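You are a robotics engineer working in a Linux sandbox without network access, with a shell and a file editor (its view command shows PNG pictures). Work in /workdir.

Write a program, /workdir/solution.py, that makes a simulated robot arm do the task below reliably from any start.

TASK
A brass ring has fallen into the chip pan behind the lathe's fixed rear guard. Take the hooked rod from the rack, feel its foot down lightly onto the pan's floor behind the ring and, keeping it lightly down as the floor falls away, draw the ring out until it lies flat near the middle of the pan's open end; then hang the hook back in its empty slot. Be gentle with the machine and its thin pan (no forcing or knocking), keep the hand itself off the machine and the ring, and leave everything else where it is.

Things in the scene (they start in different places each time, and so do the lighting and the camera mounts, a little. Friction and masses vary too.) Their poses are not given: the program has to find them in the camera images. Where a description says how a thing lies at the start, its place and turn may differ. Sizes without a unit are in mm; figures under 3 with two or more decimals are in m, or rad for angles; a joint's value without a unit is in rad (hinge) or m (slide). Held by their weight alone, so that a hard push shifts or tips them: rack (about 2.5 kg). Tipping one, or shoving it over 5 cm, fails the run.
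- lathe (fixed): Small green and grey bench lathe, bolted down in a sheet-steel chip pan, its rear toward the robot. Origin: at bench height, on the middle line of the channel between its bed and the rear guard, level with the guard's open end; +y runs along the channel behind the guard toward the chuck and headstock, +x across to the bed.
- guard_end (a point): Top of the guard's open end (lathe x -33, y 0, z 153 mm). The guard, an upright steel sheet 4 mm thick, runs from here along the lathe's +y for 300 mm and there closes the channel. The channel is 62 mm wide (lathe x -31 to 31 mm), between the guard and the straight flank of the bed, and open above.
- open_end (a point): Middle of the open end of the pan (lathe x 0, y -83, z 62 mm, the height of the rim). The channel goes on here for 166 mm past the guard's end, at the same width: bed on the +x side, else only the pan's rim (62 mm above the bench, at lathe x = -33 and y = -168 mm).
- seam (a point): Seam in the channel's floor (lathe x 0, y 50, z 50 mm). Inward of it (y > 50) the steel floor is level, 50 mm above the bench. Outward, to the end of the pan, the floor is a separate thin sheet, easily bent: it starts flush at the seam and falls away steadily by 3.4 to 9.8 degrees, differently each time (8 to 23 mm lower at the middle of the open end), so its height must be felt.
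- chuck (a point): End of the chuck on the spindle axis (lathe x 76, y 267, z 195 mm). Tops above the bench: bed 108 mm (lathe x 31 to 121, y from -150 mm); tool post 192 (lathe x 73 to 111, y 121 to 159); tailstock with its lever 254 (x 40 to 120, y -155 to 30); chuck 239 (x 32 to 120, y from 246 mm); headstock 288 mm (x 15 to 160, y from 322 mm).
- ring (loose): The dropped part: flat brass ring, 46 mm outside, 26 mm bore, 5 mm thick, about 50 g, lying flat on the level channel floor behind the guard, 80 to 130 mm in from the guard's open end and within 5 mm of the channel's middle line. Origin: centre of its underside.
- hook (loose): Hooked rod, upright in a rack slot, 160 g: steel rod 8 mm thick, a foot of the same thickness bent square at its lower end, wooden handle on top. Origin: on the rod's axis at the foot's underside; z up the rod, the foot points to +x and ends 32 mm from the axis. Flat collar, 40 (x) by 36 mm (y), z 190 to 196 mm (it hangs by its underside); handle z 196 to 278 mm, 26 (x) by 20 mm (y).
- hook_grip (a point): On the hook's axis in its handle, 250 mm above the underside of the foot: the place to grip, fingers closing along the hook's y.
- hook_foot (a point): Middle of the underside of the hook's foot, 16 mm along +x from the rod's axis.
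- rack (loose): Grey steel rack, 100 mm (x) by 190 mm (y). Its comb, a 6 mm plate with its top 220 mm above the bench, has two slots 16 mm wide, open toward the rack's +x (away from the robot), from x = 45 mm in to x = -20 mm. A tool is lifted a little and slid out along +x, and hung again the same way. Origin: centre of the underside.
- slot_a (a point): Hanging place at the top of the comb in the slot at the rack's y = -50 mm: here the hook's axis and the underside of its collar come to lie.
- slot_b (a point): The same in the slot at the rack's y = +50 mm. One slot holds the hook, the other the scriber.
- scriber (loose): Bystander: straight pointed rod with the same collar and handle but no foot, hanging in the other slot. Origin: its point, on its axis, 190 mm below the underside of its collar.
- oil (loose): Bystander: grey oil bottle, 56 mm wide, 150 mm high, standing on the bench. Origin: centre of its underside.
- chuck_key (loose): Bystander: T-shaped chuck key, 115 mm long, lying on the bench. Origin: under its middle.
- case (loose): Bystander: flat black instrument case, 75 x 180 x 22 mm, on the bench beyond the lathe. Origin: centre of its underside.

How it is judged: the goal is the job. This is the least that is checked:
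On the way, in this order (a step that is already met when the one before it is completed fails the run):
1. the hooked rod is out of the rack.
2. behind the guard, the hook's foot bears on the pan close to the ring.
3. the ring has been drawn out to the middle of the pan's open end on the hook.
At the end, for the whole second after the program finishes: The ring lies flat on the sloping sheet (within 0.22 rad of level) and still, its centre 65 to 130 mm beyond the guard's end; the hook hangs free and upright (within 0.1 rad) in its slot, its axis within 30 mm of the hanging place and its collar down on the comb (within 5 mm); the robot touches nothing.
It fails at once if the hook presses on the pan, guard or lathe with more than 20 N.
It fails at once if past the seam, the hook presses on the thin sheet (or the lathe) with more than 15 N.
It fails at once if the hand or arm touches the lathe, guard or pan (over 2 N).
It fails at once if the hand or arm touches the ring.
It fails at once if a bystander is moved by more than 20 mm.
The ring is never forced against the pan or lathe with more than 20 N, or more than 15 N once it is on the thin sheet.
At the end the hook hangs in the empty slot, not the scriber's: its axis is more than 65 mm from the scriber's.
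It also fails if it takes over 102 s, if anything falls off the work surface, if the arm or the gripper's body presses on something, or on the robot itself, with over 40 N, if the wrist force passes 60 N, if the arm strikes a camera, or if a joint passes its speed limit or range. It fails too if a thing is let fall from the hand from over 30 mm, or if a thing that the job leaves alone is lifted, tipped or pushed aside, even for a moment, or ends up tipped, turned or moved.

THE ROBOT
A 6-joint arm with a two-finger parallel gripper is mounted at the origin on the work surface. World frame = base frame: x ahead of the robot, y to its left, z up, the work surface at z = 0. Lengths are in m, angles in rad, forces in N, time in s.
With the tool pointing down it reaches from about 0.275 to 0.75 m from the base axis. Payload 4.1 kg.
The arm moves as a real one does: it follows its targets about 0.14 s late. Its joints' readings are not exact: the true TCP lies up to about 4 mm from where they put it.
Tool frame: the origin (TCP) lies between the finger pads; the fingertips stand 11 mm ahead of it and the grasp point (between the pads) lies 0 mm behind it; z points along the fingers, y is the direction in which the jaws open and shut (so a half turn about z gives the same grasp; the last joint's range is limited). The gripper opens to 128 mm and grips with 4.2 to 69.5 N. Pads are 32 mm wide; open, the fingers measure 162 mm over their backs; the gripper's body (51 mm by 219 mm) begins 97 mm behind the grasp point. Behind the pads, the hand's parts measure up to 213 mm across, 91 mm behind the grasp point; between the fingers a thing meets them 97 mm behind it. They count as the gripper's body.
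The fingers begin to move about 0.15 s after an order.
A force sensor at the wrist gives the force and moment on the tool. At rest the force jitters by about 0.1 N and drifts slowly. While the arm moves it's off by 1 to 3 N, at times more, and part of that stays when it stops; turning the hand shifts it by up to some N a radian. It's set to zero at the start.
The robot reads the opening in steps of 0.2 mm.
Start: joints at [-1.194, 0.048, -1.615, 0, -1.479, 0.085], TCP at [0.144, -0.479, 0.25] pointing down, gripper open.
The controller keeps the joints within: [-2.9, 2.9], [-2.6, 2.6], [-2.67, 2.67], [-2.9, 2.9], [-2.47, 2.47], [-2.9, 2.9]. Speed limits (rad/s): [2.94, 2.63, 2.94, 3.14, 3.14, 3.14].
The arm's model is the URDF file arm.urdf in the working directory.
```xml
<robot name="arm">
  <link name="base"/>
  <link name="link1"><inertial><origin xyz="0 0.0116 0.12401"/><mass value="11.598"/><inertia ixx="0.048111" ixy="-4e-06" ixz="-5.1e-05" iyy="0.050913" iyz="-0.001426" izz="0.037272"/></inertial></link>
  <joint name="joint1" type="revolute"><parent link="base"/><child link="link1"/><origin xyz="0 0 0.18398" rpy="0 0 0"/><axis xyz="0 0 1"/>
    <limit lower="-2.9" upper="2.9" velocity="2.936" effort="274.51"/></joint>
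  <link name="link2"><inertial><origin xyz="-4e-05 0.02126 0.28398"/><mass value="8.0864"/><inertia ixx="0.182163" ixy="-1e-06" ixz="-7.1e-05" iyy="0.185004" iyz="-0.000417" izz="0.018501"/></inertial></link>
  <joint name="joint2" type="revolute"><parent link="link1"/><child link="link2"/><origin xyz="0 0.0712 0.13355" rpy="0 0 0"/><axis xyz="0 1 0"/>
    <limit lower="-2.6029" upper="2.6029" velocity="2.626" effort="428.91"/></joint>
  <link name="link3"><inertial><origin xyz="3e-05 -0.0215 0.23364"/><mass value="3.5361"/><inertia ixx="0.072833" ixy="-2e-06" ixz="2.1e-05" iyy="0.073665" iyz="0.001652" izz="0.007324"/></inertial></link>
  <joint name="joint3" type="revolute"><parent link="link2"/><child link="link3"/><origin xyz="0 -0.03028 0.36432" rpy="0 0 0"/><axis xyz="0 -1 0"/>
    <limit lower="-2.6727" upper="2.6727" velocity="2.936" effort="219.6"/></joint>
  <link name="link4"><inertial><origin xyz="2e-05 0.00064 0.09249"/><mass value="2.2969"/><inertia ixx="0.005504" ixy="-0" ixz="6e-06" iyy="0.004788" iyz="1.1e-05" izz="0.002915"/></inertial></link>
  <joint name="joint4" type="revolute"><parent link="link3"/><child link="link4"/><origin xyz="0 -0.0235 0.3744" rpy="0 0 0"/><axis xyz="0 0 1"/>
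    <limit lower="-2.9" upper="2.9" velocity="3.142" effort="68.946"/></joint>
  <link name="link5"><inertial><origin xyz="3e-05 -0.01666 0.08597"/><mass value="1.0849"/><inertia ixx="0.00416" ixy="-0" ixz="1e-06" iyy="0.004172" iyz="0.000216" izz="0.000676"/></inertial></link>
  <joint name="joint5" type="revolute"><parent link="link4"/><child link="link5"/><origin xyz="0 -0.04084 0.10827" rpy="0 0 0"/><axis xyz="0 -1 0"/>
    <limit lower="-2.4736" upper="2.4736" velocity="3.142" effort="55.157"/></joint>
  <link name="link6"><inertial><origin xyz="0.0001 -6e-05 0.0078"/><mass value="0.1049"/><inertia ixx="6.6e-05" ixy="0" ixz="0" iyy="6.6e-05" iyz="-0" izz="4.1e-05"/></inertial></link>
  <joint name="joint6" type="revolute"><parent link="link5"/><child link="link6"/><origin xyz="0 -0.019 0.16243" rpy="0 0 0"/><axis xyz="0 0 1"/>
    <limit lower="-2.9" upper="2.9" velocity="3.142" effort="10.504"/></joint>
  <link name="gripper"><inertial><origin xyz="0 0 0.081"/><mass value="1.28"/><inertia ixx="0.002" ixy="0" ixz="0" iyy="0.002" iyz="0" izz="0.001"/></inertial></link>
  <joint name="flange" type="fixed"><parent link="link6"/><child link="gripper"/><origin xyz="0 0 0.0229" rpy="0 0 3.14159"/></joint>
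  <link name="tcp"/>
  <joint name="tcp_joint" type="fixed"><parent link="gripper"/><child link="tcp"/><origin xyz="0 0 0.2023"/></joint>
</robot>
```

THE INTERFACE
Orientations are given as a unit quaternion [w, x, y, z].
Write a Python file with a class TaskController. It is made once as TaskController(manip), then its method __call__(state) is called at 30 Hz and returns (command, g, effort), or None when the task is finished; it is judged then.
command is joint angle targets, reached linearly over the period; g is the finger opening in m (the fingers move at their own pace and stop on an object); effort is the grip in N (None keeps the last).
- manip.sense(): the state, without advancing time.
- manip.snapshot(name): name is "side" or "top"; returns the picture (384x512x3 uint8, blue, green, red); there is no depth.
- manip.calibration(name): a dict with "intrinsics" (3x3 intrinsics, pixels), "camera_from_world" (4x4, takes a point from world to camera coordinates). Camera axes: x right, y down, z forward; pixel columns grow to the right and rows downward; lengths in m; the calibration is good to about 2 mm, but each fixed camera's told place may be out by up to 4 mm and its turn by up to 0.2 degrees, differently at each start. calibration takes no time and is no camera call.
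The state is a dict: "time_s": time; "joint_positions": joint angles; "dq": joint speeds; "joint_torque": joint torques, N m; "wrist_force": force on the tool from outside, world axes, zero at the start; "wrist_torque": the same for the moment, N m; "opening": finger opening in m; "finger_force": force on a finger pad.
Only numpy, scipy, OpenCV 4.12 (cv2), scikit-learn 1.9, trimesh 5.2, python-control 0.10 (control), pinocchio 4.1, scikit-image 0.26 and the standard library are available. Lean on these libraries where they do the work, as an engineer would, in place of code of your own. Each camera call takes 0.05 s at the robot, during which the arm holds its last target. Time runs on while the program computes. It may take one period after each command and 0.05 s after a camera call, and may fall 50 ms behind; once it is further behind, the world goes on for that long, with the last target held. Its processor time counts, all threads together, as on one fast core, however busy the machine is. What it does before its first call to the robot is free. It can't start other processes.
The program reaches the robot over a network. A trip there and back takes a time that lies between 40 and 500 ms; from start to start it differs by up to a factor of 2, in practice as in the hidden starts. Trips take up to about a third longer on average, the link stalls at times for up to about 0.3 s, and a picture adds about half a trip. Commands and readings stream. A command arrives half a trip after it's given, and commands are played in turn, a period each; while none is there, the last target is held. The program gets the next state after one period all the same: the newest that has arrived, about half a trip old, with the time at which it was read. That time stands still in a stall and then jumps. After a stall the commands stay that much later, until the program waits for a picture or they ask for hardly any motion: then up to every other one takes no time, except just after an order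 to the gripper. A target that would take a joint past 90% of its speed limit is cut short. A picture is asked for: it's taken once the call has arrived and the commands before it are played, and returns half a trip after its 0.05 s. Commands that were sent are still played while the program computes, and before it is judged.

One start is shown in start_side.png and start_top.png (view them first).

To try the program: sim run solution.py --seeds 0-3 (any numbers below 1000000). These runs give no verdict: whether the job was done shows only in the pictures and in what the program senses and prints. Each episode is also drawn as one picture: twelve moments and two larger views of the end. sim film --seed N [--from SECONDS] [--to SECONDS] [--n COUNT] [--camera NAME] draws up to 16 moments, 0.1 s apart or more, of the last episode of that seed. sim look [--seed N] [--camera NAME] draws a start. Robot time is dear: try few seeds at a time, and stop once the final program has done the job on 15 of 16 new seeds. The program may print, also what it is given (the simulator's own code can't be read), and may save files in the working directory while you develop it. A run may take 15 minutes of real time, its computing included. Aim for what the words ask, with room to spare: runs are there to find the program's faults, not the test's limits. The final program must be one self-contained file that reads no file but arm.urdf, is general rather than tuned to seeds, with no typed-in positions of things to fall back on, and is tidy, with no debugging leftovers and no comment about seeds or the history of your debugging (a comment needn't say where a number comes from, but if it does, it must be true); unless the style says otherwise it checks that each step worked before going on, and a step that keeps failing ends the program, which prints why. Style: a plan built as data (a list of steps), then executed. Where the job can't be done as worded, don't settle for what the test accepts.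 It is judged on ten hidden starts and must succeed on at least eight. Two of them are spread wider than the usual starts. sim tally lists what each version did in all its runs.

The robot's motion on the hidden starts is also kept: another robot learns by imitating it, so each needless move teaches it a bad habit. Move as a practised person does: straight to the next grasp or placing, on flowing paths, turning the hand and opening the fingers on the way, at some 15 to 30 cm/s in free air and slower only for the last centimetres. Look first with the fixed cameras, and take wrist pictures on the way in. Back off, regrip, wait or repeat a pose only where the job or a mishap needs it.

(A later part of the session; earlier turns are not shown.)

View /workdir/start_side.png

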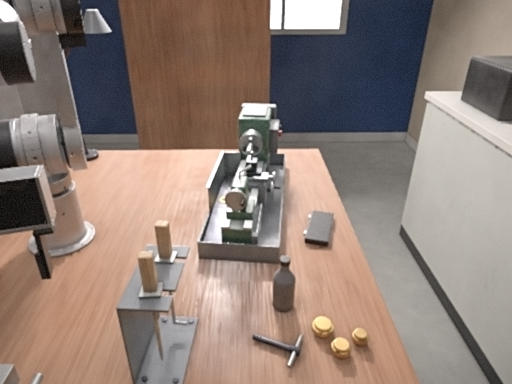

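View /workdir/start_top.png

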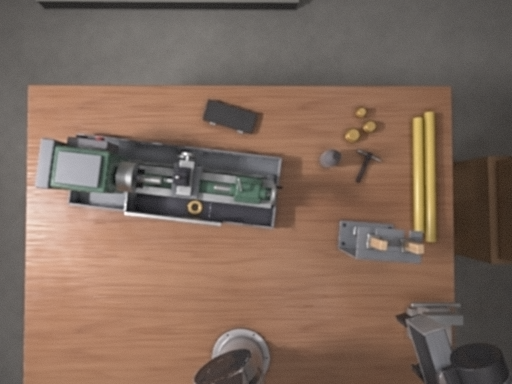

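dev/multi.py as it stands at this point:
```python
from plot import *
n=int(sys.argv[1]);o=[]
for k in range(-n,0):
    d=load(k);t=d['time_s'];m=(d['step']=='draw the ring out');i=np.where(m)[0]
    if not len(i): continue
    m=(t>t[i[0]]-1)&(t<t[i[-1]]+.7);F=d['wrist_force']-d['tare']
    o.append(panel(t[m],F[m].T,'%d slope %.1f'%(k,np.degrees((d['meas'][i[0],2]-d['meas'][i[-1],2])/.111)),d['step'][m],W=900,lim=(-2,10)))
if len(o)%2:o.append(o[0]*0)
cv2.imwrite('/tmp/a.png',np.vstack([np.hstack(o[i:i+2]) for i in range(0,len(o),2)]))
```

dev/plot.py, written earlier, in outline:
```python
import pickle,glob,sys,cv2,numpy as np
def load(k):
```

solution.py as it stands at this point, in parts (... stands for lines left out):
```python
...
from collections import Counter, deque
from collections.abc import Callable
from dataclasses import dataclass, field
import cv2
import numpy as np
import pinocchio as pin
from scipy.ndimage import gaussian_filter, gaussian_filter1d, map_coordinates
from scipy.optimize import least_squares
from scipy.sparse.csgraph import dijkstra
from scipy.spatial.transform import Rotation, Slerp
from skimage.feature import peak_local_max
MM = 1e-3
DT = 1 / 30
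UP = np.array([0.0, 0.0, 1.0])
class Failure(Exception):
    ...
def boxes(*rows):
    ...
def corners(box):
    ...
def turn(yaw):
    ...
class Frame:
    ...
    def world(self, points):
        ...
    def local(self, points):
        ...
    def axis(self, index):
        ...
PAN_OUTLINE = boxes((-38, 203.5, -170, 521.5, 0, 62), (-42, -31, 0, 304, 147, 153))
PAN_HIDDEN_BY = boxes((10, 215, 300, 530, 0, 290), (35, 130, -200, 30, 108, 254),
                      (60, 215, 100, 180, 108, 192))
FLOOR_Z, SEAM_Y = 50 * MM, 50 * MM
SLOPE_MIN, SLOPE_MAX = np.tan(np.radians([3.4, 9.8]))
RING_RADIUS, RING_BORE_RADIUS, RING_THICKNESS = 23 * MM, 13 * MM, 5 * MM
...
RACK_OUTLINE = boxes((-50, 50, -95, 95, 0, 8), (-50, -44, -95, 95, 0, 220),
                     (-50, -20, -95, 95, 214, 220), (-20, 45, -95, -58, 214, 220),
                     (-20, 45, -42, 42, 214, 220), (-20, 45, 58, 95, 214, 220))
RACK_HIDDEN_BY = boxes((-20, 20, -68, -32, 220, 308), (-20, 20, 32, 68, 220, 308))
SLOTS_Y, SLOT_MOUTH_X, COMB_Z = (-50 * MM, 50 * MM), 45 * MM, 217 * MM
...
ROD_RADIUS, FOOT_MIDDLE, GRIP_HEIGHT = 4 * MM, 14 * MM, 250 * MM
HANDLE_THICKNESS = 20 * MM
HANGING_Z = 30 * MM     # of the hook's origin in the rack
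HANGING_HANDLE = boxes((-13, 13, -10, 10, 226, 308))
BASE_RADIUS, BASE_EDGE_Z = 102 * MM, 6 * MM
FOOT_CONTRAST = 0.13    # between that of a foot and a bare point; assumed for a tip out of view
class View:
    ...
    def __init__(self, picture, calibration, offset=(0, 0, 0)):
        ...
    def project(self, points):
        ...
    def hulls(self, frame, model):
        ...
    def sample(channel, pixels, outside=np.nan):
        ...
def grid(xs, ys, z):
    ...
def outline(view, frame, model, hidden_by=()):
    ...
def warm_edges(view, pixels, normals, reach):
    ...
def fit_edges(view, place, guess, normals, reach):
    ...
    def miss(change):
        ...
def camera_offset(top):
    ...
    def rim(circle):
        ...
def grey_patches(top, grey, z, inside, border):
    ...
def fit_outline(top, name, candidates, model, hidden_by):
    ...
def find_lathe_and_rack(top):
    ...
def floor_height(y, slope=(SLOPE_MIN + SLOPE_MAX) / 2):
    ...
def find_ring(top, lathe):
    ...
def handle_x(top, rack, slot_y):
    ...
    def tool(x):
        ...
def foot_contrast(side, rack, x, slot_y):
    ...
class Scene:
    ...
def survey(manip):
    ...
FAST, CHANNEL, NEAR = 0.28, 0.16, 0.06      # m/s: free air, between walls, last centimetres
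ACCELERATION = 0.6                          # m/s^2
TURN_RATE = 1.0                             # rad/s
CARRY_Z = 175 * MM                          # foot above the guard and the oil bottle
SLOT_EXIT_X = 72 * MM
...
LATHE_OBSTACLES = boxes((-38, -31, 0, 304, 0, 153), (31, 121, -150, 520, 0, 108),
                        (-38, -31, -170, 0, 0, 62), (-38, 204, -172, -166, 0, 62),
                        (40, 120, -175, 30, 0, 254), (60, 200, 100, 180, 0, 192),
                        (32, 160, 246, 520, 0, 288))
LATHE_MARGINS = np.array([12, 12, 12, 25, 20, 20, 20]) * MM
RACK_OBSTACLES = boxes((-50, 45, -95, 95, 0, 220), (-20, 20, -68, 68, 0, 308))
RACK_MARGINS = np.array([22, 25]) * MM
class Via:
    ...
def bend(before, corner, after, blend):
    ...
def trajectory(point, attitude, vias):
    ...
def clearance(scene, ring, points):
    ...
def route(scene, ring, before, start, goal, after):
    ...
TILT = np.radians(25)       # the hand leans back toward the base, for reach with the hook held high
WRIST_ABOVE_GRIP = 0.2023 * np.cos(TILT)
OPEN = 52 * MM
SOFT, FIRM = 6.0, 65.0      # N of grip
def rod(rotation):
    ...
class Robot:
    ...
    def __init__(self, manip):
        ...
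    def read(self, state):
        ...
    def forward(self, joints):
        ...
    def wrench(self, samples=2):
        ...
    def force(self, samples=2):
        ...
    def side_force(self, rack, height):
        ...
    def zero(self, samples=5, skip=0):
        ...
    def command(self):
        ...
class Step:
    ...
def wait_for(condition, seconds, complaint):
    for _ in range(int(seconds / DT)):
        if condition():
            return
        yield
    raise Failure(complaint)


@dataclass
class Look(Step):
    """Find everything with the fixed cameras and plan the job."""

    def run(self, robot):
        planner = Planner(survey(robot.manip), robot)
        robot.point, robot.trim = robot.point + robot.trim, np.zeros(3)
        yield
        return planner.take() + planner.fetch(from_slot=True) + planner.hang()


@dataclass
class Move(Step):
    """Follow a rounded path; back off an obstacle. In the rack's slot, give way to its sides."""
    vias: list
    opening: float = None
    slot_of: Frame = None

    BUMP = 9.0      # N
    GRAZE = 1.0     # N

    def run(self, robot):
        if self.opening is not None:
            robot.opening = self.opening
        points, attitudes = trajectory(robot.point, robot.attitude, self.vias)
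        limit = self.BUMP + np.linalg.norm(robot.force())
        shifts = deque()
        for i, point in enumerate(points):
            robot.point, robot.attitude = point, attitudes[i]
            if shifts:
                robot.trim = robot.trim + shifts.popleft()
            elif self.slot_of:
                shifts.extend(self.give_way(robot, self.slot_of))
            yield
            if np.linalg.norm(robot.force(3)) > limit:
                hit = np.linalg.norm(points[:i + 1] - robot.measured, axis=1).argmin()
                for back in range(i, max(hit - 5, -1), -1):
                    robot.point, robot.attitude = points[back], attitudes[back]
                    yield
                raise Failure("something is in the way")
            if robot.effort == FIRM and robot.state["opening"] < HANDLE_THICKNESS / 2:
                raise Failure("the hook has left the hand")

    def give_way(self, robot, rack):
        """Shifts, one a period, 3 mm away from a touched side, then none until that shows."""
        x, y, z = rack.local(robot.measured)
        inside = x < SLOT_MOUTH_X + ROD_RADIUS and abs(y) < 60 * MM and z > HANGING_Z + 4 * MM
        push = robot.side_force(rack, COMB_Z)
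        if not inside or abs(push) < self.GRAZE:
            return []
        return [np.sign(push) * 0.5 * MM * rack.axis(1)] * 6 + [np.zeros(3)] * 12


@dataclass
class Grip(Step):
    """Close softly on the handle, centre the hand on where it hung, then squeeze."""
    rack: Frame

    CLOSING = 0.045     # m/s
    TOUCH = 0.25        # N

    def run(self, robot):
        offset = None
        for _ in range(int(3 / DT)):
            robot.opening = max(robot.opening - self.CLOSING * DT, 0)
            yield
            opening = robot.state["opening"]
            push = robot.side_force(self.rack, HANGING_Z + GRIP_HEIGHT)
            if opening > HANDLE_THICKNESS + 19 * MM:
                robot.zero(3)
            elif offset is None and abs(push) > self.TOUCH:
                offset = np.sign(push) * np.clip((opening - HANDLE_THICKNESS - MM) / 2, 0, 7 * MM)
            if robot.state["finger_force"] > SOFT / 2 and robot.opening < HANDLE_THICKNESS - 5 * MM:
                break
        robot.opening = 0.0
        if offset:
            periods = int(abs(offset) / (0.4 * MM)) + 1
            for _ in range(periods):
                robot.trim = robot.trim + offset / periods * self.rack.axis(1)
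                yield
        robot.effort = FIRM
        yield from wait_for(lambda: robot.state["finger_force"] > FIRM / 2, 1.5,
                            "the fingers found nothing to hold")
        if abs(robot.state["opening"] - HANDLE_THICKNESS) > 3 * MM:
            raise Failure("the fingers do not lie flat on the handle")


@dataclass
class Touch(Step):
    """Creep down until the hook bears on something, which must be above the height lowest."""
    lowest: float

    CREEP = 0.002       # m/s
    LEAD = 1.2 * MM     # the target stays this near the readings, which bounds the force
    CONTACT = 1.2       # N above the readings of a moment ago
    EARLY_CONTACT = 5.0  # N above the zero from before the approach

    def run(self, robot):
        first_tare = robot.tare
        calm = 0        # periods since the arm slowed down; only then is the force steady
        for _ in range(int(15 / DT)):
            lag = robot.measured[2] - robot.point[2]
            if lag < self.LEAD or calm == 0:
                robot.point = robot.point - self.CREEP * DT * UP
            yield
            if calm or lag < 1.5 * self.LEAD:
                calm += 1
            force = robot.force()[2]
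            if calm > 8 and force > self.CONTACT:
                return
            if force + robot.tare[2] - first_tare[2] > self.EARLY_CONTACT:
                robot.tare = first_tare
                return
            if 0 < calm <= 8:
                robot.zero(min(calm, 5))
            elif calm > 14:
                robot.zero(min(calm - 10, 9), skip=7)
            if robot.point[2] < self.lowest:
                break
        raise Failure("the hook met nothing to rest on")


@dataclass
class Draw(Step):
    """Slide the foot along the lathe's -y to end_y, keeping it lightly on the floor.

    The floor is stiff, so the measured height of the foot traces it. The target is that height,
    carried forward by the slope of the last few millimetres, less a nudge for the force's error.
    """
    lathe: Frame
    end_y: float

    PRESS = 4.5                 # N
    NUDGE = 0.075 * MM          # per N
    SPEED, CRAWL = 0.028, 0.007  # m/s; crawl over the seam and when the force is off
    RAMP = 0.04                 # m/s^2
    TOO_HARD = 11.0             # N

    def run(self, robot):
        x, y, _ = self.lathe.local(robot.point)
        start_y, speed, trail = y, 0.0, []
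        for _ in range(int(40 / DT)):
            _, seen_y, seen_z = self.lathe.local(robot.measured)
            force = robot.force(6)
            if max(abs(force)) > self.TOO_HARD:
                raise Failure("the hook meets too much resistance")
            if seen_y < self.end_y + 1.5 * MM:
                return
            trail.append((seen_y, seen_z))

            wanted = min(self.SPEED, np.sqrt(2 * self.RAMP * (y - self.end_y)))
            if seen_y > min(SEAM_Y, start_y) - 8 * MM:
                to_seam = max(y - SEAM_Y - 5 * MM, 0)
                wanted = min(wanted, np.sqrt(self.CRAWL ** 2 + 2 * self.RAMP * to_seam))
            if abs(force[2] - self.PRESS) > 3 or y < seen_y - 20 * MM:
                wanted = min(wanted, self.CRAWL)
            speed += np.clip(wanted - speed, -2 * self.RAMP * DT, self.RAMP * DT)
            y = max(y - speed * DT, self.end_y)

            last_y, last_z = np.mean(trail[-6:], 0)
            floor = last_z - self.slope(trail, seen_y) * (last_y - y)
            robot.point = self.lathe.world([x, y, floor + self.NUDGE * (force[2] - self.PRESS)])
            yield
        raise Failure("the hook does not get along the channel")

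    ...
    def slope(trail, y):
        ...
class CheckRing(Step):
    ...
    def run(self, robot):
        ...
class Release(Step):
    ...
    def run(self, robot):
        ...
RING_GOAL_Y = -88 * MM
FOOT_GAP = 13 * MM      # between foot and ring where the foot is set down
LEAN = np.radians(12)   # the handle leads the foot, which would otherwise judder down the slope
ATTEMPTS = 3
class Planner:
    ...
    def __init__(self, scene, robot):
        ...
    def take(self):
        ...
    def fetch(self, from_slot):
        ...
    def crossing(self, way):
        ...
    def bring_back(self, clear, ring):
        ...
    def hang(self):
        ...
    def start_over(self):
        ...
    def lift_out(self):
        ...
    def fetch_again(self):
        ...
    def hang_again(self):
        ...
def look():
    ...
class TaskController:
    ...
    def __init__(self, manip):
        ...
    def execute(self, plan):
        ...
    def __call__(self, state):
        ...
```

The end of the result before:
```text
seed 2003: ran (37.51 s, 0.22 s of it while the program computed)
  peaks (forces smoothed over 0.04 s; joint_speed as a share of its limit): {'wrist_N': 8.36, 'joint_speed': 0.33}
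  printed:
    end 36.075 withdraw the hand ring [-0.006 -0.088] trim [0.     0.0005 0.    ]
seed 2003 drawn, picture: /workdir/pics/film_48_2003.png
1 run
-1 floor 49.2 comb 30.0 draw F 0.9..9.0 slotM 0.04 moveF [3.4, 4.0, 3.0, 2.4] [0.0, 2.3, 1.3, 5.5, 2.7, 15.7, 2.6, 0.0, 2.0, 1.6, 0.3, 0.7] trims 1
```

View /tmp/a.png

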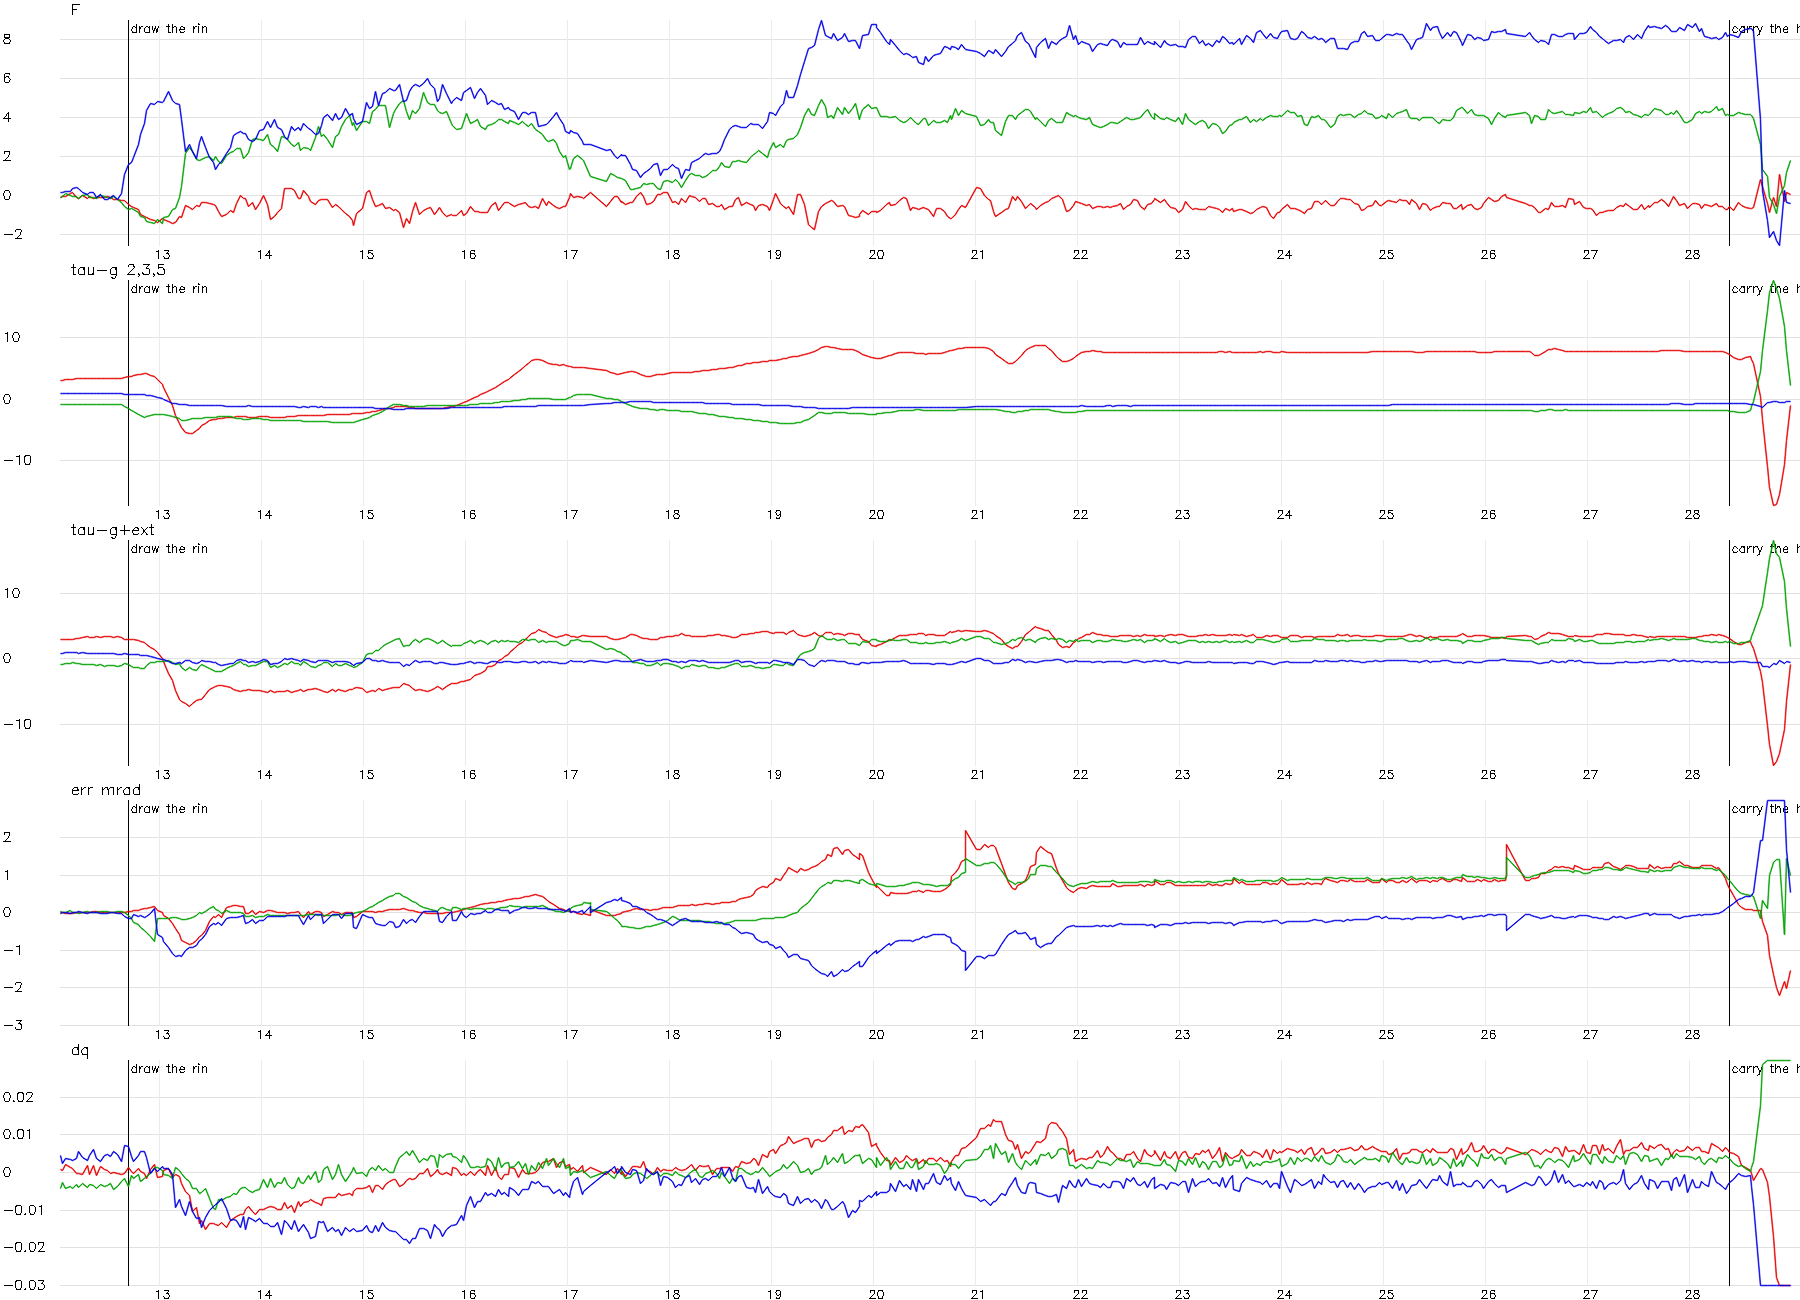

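```bash
cd /workdir; python - <<'E'
s=open('solution.py').read()
def rep(a,b):
    global s
    assert a in s,a
    s=s.replace(a,b)
rep("""    carried forward by the slope of the last few millimetres, less a nudge for the force's error.
""","""    carried forward by the slope of the last few millimetres, plus a PI term on the force's error.
""")
rep("""    PRESS = 4.5                 # N
    NUDGE = 0.075 * MM          # per N
    SPEED, CRAWL = 0.028, 0.007  # m/s; crawl over the seam and when the force is off
    RAMP = 0.04                 # m/s^2
    TOO_HARD = 11.0             # N
""","""    PRESS, TOO_HARD = 4.5, 11.0         # N
    GAIN = 0.075 * MM                   # per N
    INTEGRAL_GAIN = 0.05 * MM           # per N s
    SPEED, CRAWL = 0.028, 0.007         # m/s; crawl over the seam and when the force is off
    RAMP = 0.04                         # m/s^2
""")
rep("start_y, speed, trail = y, 0.0, []","start_y, speed, relief, trail = y, 0.0, 0.0, []")
rep("            trail.append((seen_y, seen_z))\n","            trail.append((seen_y, seen_z))\n            excess = force[2] - self.PRESS\n")
rep("abs(force[2] - self.PRESS) > 3","abs(excess) > 3")
rep("            robot.point = self.lathe.world([x, y, floor + self.NUDGE * (force[2] - self.PRESS)])","""            relief = np.clip(relief + self.INTEGRAL_GAIN * excess * DT, -0.3 * MM, 0.8 * MM)
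            robot.point = self.lathe.world([x, y, floor + self.GAIN * excess + relief])""")
open('solution.py','w').write(s)
E
cat solution.py dev/logtail.py > dev/try.py; sim run dev/try.py --seeds 2003 | grep -v drawn; sim run dev/try.py --seeds 101-103 | grep -v drawn; cd dev; python multi.py 4
```

View /tmp/a.png

```text
seed 2003: ran (33.02 s, 0.22 s of it while the program computed)
  peaks (forces smoothed over 0.04 s; joint_speed as a share of its limit): {'wrist_N': 9.68, 'joint_speed': 0.33}
  printed:
    end 31.5833 withdraw the hand ring [-0.006 -0.088] trim [0.     0.0005 0.    ]
1 run
seed 101: ran (31.91 s, 0.18 s of it while the program computed)
  peaks (forces smoothed over 0.04 s; joint_speed as a share of its limit): {'wrist_N': 6.84, 'joint_speed': 0.24}
  printed:
    end 30.4917 withdraw the hand ring [ 0.001 -0.088] trim [0.    0.001 0.   ]
seed 102: ran (31.4 s, 0.39 s of it while the program computed)
  peaks (forces smoothed over 0.04 s; joint_speed as a share of its limit): {'wrist_N': 7.25, 'joint_speed': 0.35}
  printed:
    end 29.925 withdraw the hand ring [-0.007 -0.084] trim [-0.0003  0.0038  0.    ]
seed 103: ran (30.83 s, 0.14 s of it while the program computed)
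  peaks (forces smoothed over 0.04 s; joint_speed as a share of its limit): {'wrist_N': 5.98, 'joint_speed': 0.29}
  printed:
    end 29.35 withdraw the hand ring [-0.004 -0.089] trim [0.     0.0018 0.    ]
3 run
```

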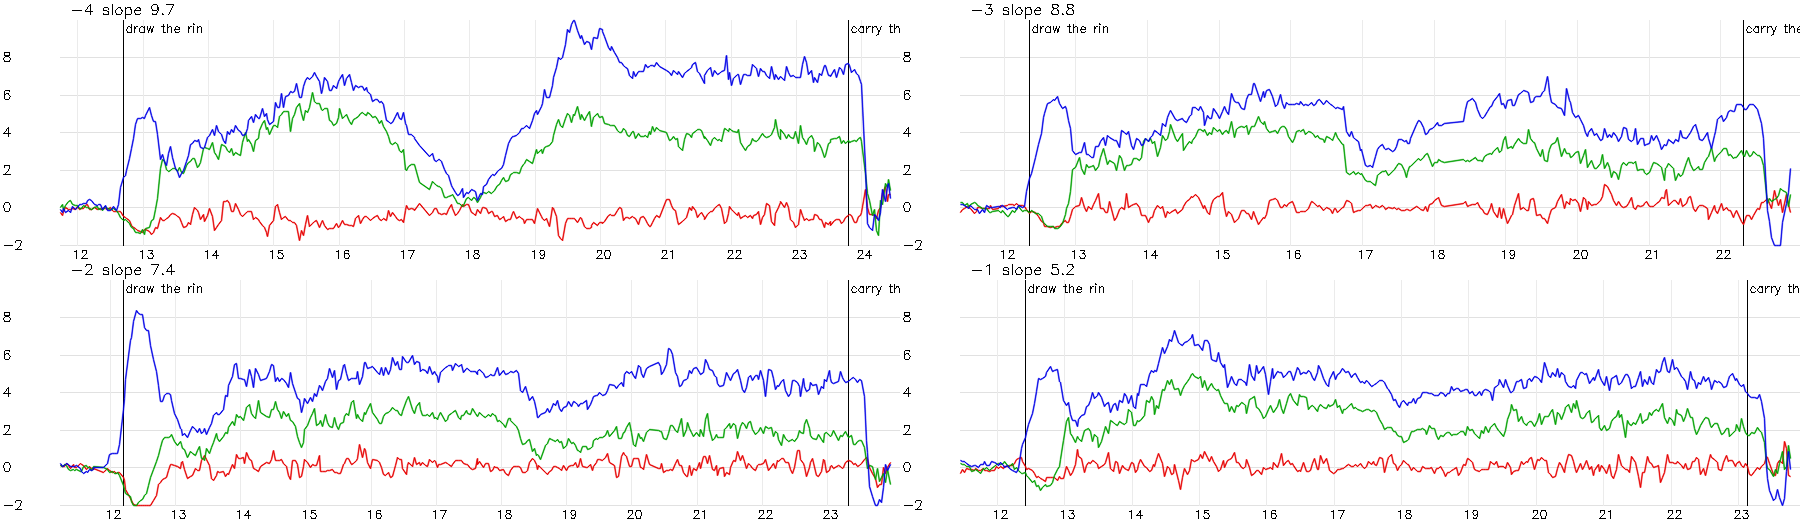

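```bash
cd /workdir/dev; cat > tr.py <<'E'
from plot import *
sys.path.insert(0,'/workdir');from solution import Frame
o=[]
for k in map(int,sys.argv[1:]):
    d=load(k);m=d['step']=='draw the ring out';L=Frame(**d['scene']['lathe']);t=d['time_s'][m]
    p=L.local(d['meas'][m]-d['trim'][m])*1e3;c=L.local(d['cmd'][m]-d['trim'][m])*1e3;F=(d['wrist_force']-d['tare'])[m]
    s=p[:,1]<40;a=np.polyfit(p[s,1],p[s,2],1);z0=np.median(p[p[:,1]>55,2]);fl=lambda y:np.minimum(np.polyval(a,y),z0)
    print(k,a,z0,'seam',(z0-a[1])/a[0])
    o+=[panel(t,[F[:,2]/5,p[:,2]-fl(p[:,1]),c[:,2]-fl(c[:,1]),(c[:,1]-p[:,1])/10,],'%d Fz/5 r, meas-floor g, cmd-floor b, lag/10'%k,d['step'][m],H=400,lim=(-1.5,2.2))]
cv2.imwrite('/tmp/a.png',np.vstack(o))
E
python tr.py -5 -4 -3
```

View /tmp/a.png

```text
-5 [ 0.16938928 40.36072816] 48.85850414529677 seam 50.167142657649926
-4 [ 0.16848472 40.35602486] 48.78102883097266 seam 50.0045575281118
-3 [ 0.15318715 41.56524839] 49.17431801365893 seam 49.671721739410955
```

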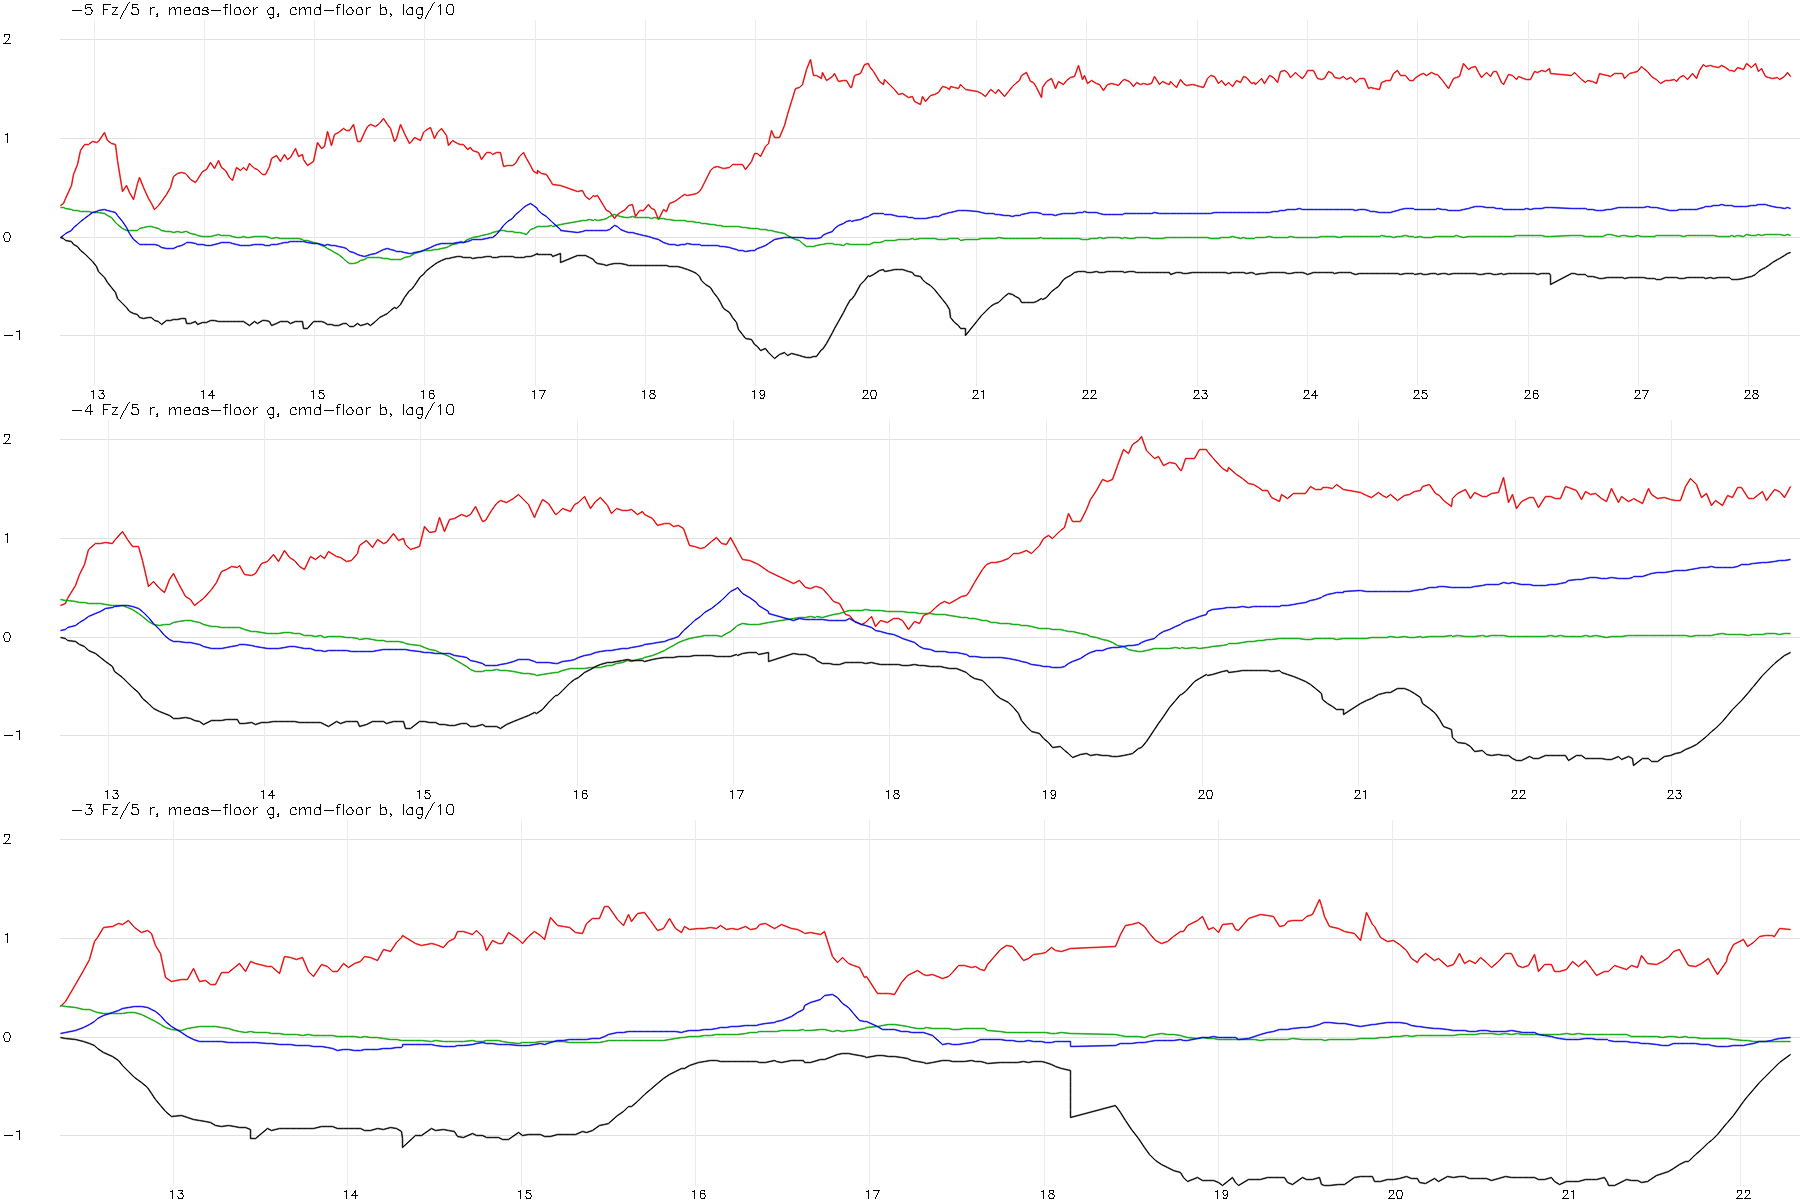

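```bash
cd /workdir/dev; cat > je.py <<'E'
from plot import *
import pinocchio as pin
np.set_printoptions(precision=2,suppress=True,linewidth=200)
d=load(int(sys.argv[1]));m=np.where(d['step']=='draw the ring out')[0]
mod=pin.buildModelFromUrdf('/workdir/arm.urdf');dat=mod.createData()
for i in m[10::9]:
    q=d['joint_positions'][i];k=np.arange(i-30,i+1);Q=d['q'][k];o=np.argsort(Q[:,0]);qc=np.array([np.interp(q[0],Q[o,0],Q[o,j]) for j in range(6)])
    J=pin.computeFrameJacobian(mod,dat,q,mod.getFrameId('tcp'),pin.LOCAL_WORLD_ALIGNED);Jz=J[2]+np.cross(J[3:].T,[0,.052,-.245])[:,2]
    print('%.1f F%.1f'%(d['time_s'][i],(d['wrist_force']-d['tare'])[i,2]),'e',(qc-q)*1e3,'v',(d['q'][i-8]-d['q'][i-11])*1e4,'tau',d['joint_torque'][i]-pin.computeGeneralizedGravity(mod,dat,q))
print(Jz,q)
E
python je.py -4
```

```text
13.0 F4.8 e [ 0.    0.14 -0.76  0.06  0.08  0.66] v [-6.73 -2.05  5.89  3.26 -8.38 -7.15] tau [-3.14  2.33 -2.69  1.36  0.07 -0.18]
13.3 F2.4 e [ 0.   -0.74 -0.09 -1.76 -0.92  0.62] v [-37.17  -7.57  -2.56  19.49  -7.65 -42.5 ] tau [-5.54 -5.46 -3.28 -0.43 -1.14 -0.43]
13.6 F2.0 e [ 0.   -0.02  0.02 -0.39 -0.31 -0.01] v [-68.13 -12.03  -8.88  35.8   -8.58 -78.21] tau [-4.94 -3.08 -3.08 -0.24 -1.14 -0.42]
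13.9 F3.1 e [ 0.    0.04 -0.12 -0.29 -0.22 -0.32] v [-72.24 -11.15  -5.21  37.55 -12.49 -82.37] tau [-4.58 -2.83 -3.52 -0.68 -1.31 -0.49]
14.2 F3.6 e [ 0.    0.02 -0.12 -0.26 -0.12 -0.  ] v [-72.89  -9.43  -3.25  37.55 -13.59 -82.73] tau [-4.95 -2.64 -3.95 -0.86 -1.38 -0.53]
14.5 F3.8 e [ 0.    0.04 -0.08 -0.18 -0.09 -0.06] v [-73.47  -7.65  -1.74  37.51 -14.2  -83.05] tau [-4.96 -2.22 -4.22 -1.07 -1.46 -0.56]
14.8 F5.3 e [ 0.    0.02 -0.1  -0.22 -0.05 -0.05] v [-73.99  -5.85  -0.23  37.42 -14.78 -83.3 ] tau [-5.17 -1.98 -4.47 -1.31 -1.5  -0.6 ]
15.1 F6.1 e [ 0.    0.05  0.15 -0.35 -0.14 -0.11] v [-74.43  -4.06   1.48  37.25 -15.58 -83.41] tau [-5.51 -1.5  -3.42 -1.72 -1.64 -0.69]
15.4 F5.9 e [ 0.    0.11  0.46 -0.68 -0.21 -0.16] v [-74.8   -2.2    2.61  37.07 -15.73 -83.54] tau [-6.01 -0.79 -1.85 -2.3  -1.83 -0.8 ]
15.7 F6.1 e [ 0.    0.12  0.35 -0.86 -0.12 -0.23] v [-75.1   -0.31   3.31  36.87 -15.4  -83.67] tau [-5.9  -0.68 -1.96 -2.5  -1.81 -0.84]
16.0 F6.8 e [ 0.    0.23  0.41 -0.56 -0.11 -0.5 ] v [-48.44   0.79   2.88  23.55 -10.13 -53.79] tau [-4.49  0.22 -2.05 -2.36 -1.68 -0.78]
16.3 F6.4 e [ 0.    0.45  0.48 -0.44 -0.03 -0.36] v [-18.84   0.41   2.4    9.    -5.19 -20.64] tau [-5.32  1.29 -1.75 -2.19 -1.65 -0.77]
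16.6 F5.6 e [0.   0.57 0.38 0.12 0.17 0.05] v [-18.85   0.56   2.03   9.02  -4.73 -20.72] tau [-5.27  5.   -1.1  -1.76 -1.46 -0.68]
16.9 F4.8 e [0.   0.33 0.19 0.21 0.16 0.04] v [-18.85   0.63   2.66   8.94  -5.34 -20.59] tau [-4.99  6.2  -0.6  -1.47 -1.31 -0.61]
17.2 F3.3 e [ 0.   -0.08  0.3   0.7   0.16  0.15] v [-18.86   0.81   1.95   8.99  -4.5  -20.75] tau [-4.    5.33  0.45 -0.34 -1.08 -0.41]
17.5 F2.5 e [ 0.   -0.13  0.04  0.54  0.4  -0.1 ] v [-18.88   1.35  -2.46   9.45   0.31 -21.77] tau [-4.03  4.46  0.26  0.05 -0.67 -0.34]
17.8 F0.6 e [ 0.   -0.13 -0.32  0.57  0.39  0.16] v [-18.88   1.29  -0.47   9.23  -1.77 -21.33] tau [-3.11  3.45 -1.33  0.6  -0.38 -0.22]
18.1 F0.4 e [ 0.   -0.01 -0.14  0.09  0.04 -0.  ] v [-18.89   1.53  -1.68   9.35  -0.39 -21.64] tau [-3.36  4.04 -1.52  0.51 -0.44 -0.24]
18.4 F1.9 e [ 0.    0.06 -0.2  -0.27 -0.14 -0.07] v [-18.89   1.62  -1.28   9.3   -0.75 -21.57] tau [-3.68  4.55 -2.3   0.09 -0.62 -0.32]
18.7 F3.9 e [ 0.    0.11 -0.32 -0.51 -0.21 -0.11] v [-26.08   2.3   -0.52  12.68  -2.27 -29.52] tau [-4.35  5.55 -3.38 -0.48 -0.87 -0.44]
19.0 F5.2 e [ 0.    0.13 -0.31 -0.6  -0.25  0.12] v [-58.45   5.9    0.34  28.15  -6.2  -65.88] tau [-5.88  6.78 -4.39 -0.95 -1.14 -0.54]
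19.3 F7.4 e [ 0.    0.13 -0.25 -0.7  -0.32 -0.36] v [-75.46   9.38   1.44  36.01  -8.02 -85.04] tau [-5.41  7.62 -4.85 -1.69 -1.4  -0.69]
19.6 F10.2 e [ 0.    0.34  0.24 -1.87 -0.69 -0.95] v [-75.29  11.08   4.03  35.36  -9.65 -84.41] tau [-6.02  9.17 -2.99 -2.75 -1.66 -0.88]
19.9 F9.1 e [ 0.    0.28  0.38 -1.44 -0.66 -1.14] v [-32.19   5.31   2.85  14.88  -4.94 -35.85] tau [-3.43  7.49 -3.06 -2.46 -1.57 -0.81]
20.2 F8.2 e [ 0.    0.21  0.57 -1.01 -0.64 -0.85] v [-18.76   3.16   2.21   8.58  -3.39 -20.74] tau [-5.17  7.95 -2.41 -2.   -1.53 -0.73]
20.5 F7.2 e [ 0.    0.18  0.74 -0.74 -0.55 -0.6 ] v [-18.74   3.38   1.42   8.66  -2.46 -20.97] tau [-4.95  7.45 -2.01 -1.72 -1.48 -0.66]
20.8 F7.6 e [ 0.    0.18  0.74 -0.77 -0.43 -0.59] v [-29.42   5.51   2.33  13.54  -3.85 -32.92] tau [-5.42  7.68 -1.94 -1.76 -1.43 -0.68]
21.1 F7.3 e [ 0.    0.23  0.81 -0.91 -0.24 -0.23] v [-50.67  10.18   5.06  23.08  -7.28 -56.5 ] tau [-6.1   8.14 -1.63 -1.76 -1.3  -0.68]
21.4 F7.6 e [ 0.    0.06  0.83 -0.61 -0.24 -0.97] v [-29.28   6.23   2.67  13.33  -3.74 -32.77] tau [-4.62  6.73 -1.83 -1.76 -1.25 -0.67]
21.7 F7.0 e [ 0.    0.23  0.89 -0.85 -0.07 -0.23] v [-61.01  13.84   6.92  27.44  -8.64 -68.03] tau [-6.34  8.27 -1.4  -1.72 -1.19 -0.67]
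22.0 F6.5 e [ 0.    0.19  0.91 -0.87  0.04 -0.37] v [-73.83  18.58   9.2   32.82 -10.17 -82.37] tau [-5.37  7.69 -1.44 -1.8  -1.09 -0.69]
22.3 F7.6 e [ 0.    0.16  0.95 -0.83  0.09 -0.56] v [-73.29  20.37  10.16  32.16  -9.95 -81.79] tau [-5.16  7.5  -1.43 -1.82 -1.02 -0.68]
22.6 F7.5 e [ 0.    0.19  0.91 -0.95  0.21 -0.62] v [-72.69  21.94  12.31  31.27 -11.03 -80.71] tau [-5.24  7.62 -1.46 -1.93 -0.95 -0.71]
22.9 F7.0 e [ 0.    0.16  0.98 -0.88  0.26 -0.56] v [-72.03  23.71  12.96  30.59 -10.44 -80.11] tau [-5.15  7.49 -1.33 -1.85 -0.89 -0.67]
23.2 F7.3 e [ 0.    0.17  0.98 -0.92  0.39 -0.58] v [-69.88  24.72  14.6   29.08 -11.04 -77.38] tau [-5.15  7.48 -1.23 -1.9  -0.83 -0.68]
23.5 F7.0 e [ 0.    0.07  1.01 -0.78  0.4  -0.89] v [-39.02  14.61   8.76  16.02  -6.24 -43.16] tau [-3.78  5.91 -1.49 -1.89 -0.76 -0.67]
[ 0.   -0.53  0.62  0.1   0.13  0.02] [-0.09 -0.24 -1.88  0.31 -1.12 -0.24]
```

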